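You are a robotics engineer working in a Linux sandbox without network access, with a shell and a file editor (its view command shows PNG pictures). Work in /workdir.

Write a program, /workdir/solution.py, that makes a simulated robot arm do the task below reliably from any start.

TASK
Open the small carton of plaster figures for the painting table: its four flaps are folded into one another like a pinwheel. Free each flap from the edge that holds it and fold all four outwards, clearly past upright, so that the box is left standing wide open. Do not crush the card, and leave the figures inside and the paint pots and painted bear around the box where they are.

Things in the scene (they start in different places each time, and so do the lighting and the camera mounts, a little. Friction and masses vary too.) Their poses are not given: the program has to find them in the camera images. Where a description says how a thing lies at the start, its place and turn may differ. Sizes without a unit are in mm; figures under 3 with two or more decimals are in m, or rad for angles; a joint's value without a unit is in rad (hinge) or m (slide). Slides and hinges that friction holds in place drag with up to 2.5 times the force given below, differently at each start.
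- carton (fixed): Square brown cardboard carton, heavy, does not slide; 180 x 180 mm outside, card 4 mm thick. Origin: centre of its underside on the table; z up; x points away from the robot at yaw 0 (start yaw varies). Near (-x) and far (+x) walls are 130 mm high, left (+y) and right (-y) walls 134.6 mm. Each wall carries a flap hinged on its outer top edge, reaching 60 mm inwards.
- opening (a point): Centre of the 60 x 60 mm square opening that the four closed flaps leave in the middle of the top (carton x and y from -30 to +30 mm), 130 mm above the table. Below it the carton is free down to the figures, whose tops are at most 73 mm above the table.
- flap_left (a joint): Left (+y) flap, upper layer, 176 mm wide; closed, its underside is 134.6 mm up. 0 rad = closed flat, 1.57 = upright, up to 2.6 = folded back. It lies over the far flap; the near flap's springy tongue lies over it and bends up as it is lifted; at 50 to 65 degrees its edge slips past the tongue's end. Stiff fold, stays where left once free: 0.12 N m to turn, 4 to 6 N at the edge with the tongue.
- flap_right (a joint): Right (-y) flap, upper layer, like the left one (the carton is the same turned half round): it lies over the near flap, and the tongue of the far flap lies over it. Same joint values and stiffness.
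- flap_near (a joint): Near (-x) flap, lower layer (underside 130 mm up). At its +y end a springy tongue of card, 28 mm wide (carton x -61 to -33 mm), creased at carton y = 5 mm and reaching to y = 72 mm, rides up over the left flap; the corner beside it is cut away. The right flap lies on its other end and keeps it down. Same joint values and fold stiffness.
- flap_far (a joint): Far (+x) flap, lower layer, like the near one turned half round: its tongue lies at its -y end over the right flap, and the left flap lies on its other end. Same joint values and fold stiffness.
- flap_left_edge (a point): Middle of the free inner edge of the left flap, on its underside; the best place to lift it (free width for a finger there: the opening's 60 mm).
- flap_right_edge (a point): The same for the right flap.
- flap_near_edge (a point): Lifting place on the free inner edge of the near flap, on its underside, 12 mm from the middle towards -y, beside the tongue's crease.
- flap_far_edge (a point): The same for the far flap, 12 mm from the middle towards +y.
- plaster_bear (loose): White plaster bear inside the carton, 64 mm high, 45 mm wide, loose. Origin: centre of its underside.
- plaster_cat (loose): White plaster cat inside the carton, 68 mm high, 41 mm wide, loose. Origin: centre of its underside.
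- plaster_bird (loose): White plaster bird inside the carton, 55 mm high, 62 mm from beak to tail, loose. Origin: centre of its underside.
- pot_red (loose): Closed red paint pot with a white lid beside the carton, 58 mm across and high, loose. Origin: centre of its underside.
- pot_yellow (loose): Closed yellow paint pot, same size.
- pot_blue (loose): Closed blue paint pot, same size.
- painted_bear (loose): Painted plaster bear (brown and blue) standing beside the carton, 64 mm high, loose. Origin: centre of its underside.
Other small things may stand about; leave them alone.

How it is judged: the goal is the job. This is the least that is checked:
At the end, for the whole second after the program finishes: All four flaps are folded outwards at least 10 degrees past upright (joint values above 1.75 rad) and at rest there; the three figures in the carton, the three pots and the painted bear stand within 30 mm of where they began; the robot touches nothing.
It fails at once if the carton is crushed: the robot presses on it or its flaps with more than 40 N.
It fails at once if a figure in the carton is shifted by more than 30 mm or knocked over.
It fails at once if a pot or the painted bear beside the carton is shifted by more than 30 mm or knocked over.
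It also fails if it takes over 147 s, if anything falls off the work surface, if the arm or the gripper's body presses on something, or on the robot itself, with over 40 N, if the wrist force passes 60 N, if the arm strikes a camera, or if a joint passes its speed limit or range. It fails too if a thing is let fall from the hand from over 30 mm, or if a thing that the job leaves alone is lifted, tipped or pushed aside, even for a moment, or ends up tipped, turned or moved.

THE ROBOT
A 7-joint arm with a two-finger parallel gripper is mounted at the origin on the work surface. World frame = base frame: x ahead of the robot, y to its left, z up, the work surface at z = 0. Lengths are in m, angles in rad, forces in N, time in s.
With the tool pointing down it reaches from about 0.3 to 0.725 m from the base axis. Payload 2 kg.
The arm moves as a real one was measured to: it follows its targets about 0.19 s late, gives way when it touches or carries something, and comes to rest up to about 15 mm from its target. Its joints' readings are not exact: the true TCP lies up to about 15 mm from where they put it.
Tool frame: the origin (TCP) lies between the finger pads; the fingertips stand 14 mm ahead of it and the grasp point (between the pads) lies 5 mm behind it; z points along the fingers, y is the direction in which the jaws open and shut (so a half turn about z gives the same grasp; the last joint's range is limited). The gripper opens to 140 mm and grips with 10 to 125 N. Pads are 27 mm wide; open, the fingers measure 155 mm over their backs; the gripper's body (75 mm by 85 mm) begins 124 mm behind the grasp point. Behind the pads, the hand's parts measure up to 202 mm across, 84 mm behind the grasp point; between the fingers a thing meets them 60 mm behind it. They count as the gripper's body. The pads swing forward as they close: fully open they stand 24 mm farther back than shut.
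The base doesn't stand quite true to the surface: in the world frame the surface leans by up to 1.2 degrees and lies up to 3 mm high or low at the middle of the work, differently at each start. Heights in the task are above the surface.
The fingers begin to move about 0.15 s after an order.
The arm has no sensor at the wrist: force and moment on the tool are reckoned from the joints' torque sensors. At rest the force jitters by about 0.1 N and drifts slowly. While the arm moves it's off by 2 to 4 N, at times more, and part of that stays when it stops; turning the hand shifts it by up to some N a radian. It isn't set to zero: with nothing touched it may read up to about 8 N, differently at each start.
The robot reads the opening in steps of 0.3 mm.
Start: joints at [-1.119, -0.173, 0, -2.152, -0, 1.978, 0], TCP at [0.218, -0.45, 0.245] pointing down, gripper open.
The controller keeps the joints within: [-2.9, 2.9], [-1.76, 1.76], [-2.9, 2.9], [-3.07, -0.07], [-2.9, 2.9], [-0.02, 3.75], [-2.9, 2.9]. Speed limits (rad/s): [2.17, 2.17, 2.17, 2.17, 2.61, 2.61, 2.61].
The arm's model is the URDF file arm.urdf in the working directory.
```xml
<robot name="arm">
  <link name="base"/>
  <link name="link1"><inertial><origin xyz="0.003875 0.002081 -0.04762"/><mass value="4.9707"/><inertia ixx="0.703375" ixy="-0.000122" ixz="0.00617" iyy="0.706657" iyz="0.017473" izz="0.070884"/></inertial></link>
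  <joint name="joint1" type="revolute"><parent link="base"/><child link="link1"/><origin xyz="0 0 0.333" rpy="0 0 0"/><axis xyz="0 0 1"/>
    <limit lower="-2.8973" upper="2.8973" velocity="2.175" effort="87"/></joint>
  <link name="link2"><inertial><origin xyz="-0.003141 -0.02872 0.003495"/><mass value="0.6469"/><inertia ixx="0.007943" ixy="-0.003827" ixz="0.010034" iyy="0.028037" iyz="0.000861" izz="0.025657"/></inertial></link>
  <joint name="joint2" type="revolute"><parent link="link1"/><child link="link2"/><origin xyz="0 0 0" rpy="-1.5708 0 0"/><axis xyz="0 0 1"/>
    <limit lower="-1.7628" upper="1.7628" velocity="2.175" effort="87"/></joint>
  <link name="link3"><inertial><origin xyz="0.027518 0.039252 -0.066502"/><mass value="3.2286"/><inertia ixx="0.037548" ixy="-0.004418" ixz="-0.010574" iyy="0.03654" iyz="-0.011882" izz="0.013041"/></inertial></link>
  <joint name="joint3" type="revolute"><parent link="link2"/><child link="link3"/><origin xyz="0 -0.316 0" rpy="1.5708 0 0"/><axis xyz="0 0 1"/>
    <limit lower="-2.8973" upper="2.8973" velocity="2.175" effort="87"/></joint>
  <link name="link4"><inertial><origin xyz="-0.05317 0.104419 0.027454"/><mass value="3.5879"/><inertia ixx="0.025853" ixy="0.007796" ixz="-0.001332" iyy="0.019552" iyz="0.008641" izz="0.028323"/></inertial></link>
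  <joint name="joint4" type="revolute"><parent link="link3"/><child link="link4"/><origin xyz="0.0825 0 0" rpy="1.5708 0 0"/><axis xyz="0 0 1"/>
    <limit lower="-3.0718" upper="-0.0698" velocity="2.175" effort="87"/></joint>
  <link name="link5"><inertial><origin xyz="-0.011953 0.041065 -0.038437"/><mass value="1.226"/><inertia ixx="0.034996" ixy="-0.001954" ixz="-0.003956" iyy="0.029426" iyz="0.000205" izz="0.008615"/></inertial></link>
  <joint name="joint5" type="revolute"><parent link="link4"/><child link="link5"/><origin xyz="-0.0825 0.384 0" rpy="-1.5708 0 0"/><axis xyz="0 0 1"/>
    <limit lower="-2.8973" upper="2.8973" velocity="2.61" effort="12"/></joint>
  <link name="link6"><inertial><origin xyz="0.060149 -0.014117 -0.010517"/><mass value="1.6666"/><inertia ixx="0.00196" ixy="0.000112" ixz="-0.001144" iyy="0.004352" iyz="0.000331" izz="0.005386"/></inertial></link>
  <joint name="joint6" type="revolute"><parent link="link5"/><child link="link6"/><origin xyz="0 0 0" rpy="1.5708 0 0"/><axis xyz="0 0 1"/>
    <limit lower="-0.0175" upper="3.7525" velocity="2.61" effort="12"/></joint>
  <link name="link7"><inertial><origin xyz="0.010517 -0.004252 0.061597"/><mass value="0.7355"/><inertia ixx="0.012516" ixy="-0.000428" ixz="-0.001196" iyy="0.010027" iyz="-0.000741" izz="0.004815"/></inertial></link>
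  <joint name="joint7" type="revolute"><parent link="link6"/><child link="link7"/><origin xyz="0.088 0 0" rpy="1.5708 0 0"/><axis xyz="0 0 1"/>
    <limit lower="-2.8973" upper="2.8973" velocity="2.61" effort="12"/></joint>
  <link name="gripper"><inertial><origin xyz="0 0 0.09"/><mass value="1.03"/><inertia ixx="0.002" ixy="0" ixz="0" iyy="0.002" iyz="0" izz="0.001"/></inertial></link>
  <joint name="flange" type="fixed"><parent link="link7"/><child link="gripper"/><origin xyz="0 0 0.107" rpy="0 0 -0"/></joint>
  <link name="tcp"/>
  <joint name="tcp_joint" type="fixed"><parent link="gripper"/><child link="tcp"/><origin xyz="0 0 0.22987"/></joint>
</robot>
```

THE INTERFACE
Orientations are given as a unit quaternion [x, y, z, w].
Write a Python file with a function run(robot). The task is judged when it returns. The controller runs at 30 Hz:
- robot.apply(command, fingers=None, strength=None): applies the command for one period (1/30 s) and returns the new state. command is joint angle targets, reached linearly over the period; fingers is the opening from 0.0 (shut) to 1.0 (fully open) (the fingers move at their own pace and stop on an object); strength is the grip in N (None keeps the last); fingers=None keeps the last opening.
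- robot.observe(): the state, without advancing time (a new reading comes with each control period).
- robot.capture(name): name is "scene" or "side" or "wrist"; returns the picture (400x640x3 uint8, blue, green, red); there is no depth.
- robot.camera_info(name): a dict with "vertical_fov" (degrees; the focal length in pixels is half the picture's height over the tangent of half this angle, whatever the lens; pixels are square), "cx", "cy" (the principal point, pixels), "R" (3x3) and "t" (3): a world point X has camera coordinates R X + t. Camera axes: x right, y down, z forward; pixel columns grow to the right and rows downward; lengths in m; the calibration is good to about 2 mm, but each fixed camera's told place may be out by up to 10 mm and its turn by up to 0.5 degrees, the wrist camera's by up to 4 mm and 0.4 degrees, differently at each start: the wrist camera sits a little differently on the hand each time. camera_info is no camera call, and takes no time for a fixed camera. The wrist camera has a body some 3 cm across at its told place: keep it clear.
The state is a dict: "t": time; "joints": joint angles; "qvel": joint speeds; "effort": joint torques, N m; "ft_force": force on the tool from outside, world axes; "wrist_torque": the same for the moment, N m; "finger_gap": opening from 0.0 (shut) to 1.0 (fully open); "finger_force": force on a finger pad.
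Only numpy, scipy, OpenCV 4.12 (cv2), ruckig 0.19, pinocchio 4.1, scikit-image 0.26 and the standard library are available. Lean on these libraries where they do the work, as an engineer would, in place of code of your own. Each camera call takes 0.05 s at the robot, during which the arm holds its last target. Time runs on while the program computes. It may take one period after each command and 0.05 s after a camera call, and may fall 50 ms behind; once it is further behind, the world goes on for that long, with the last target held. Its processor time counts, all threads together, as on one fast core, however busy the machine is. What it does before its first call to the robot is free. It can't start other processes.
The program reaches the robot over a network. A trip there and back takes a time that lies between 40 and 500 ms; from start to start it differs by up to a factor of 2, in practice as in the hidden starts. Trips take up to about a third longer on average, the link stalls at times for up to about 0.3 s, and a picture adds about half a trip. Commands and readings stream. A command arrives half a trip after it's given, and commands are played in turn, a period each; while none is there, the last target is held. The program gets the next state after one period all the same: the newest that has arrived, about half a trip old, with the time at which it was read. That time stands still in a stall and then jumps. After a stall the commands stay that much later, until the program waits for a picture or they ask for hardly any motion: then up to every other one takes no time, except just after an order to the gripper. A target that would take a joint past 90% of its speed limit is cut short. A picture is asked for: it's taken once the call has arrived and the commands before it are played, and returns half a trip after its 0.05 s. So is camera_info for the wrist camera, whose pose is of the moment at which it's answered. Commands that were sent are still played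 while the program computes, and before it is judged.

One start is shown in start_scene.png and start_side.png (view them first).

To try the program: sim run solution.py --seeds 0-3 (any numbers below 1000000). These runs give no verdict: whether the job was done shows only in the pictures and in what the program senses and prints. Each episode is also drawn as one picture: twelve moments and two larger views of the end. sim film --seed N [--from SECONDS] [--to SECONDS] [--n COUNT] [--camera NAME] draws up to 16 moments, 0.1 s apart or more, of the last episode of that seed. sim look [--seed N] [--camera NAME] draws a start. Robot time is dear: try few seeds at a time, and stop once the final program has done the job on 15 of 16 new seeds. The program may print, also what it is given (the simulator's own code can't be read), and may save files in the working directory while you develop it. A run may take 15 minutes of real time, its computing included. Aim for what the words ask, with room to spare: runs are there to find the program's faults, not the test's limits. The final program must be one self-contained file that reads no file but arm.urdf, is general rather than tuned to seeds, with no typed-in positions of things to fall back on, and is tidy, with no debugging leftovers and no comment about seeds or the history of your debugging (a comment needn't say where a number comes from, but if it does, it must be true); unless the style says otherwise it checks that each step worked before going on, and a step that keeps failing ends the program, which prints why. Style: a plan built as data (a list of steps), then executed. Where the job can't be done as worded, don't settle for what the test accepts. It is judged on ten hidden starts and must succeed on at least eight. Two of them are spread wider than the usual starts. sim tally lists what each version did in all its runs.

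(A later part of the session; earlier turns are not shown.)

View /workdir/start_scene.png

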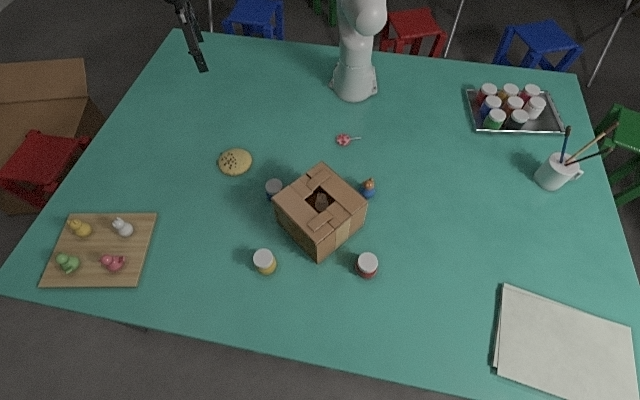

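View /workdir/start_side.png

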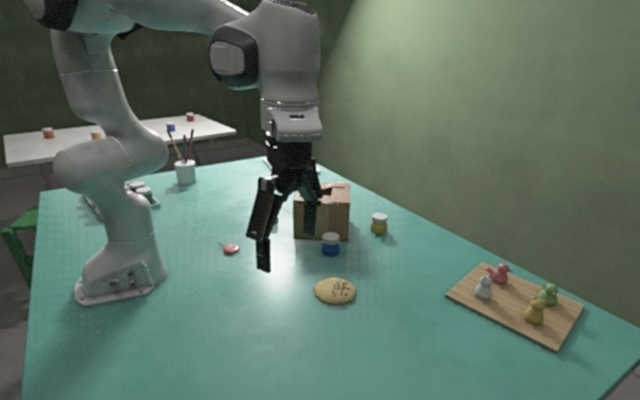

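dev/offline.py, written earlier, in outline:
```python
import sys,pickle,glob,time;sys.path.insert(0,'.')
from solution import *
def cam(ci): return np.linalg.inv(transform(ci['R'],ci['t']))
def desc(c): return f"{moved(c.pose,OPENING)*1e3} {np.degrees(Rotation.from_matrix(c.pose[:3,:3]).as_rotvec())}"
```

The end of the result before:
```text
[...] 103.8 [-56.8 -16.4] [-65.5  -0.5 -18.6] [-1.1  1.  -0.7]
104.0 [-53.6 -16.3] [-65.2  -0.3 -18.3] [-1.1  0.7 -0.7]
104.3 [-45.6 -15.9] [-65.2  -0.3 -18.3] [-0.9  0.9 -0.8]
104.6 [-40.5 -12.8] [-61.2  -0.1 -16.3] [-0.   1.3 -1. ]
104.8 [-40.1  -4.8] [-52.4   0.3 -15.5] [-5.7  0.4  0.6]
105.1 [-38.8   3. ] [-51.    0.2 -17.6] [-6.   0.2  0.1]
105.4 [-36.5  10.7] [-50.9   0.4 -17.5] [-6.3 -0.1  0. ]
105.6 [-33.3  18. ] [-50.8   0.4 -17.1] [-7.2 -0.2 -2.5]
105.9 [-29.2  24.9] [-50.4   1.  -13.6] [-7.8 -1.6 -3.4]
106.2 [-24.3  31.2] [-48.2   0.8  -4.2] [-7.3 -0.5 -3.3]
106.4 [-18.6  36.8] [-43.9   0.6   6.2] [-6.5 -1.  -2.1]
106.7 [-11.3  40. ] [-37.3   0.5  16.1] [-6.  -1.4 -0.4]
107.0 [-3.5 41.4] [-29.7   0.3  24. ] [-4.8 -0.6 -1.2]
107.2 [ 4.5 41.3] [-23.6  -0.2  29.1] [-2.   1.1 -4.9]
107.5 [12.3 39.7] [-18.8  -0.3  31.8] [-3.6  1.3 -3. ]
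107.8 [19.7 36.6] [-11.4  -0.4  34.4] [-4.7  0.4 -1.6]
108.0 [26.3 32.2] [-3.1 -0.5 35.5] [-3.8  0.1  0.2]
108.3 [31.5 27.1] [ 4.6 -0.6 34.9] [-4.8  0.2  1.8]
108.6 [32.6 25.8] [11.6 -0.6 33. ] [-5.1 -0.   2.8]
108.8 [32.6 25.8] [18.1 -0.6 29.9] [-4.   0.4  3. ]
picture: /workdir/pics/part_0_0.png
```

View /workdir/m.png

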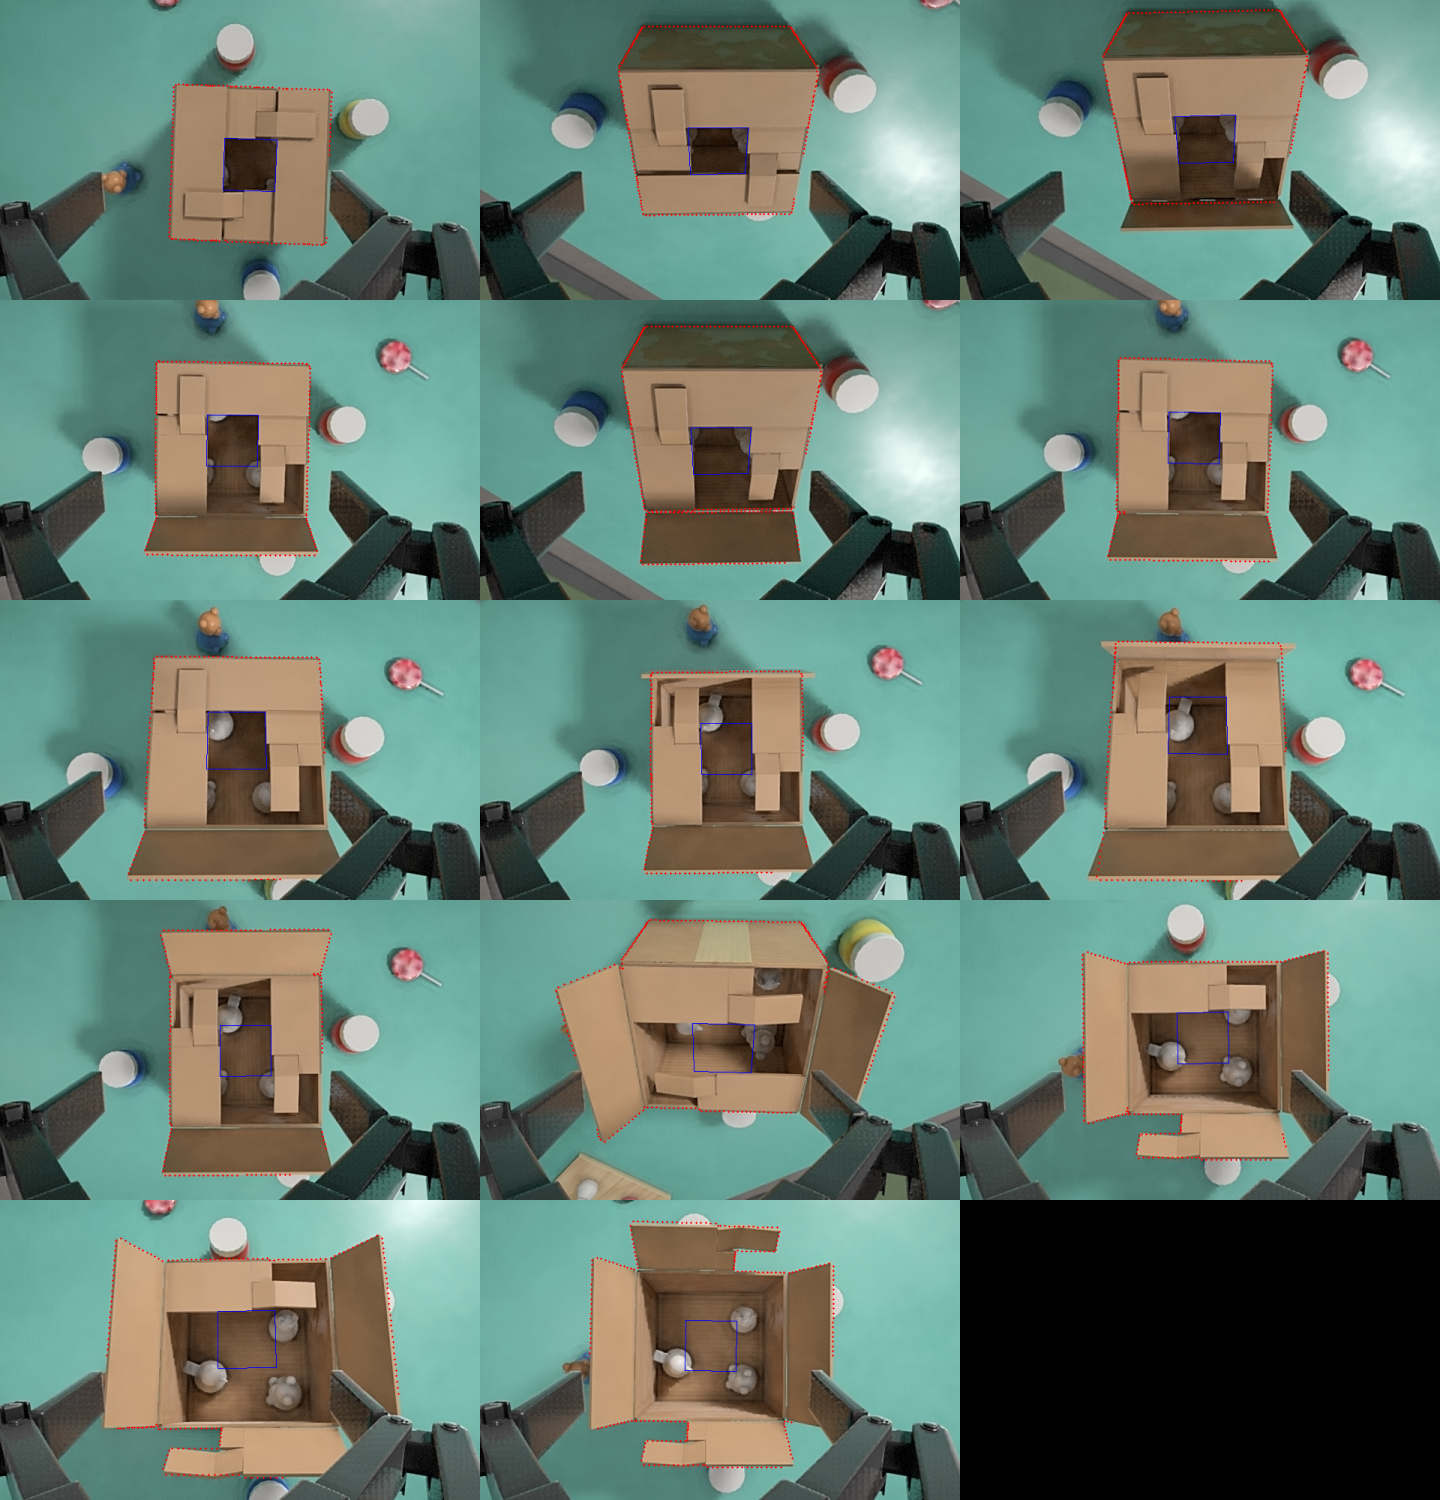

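```bash
cd /workdir; cat > dev/an3.py <<'E'
import sys;sys.path.insert(0,'dev')
from offline import *
L=pickle.load(open(sys.argv[1],'rb'))
raw=L['fits'][3][0];v=View(*raw);im=raw[0]
b,g,r=cv2.split(cv2.GaussianBlur(im,(0,0),1).astype(np.float32))
f1=(r-b)/(r+b+20);f2=(r-g)/(r+g+20)
print(im[50:80:6,250:400:25].reshape(-1,3).T)
o=im.copy();o[v.card==0]//=3
g3=lambda f:cv2.applyColorMap(np.clip(128+f*500,0,255).astype(np.uint8),cv2.COLORMAP_JET)
cv2.imwrite('m.png',np.vstack([np.hstack([im,o]),np.hstack([g3(f1),g3(f2)])]))
E
python3 dev/an3.py data/run_262539351.pkl
```

View /workdir/m.png

```text
[[41 48 54 60 63 56 44 44 53 46 38 43 46 48 46 48 45 45 47 48 44 57 45 50 48 52 49 54 39 57]
 [62 69 75 79 83 77 66 66 74 67 60 66 67 70 67 70 68 69 69 70 66 76 68 73 70 75 70 73 62 77]
 [63 69 71 67 71 66 69 65 70 61 55 65 69 68 66 64 65 66 72 70 66 67 67 66 77 77 73 68 63 68]]
```

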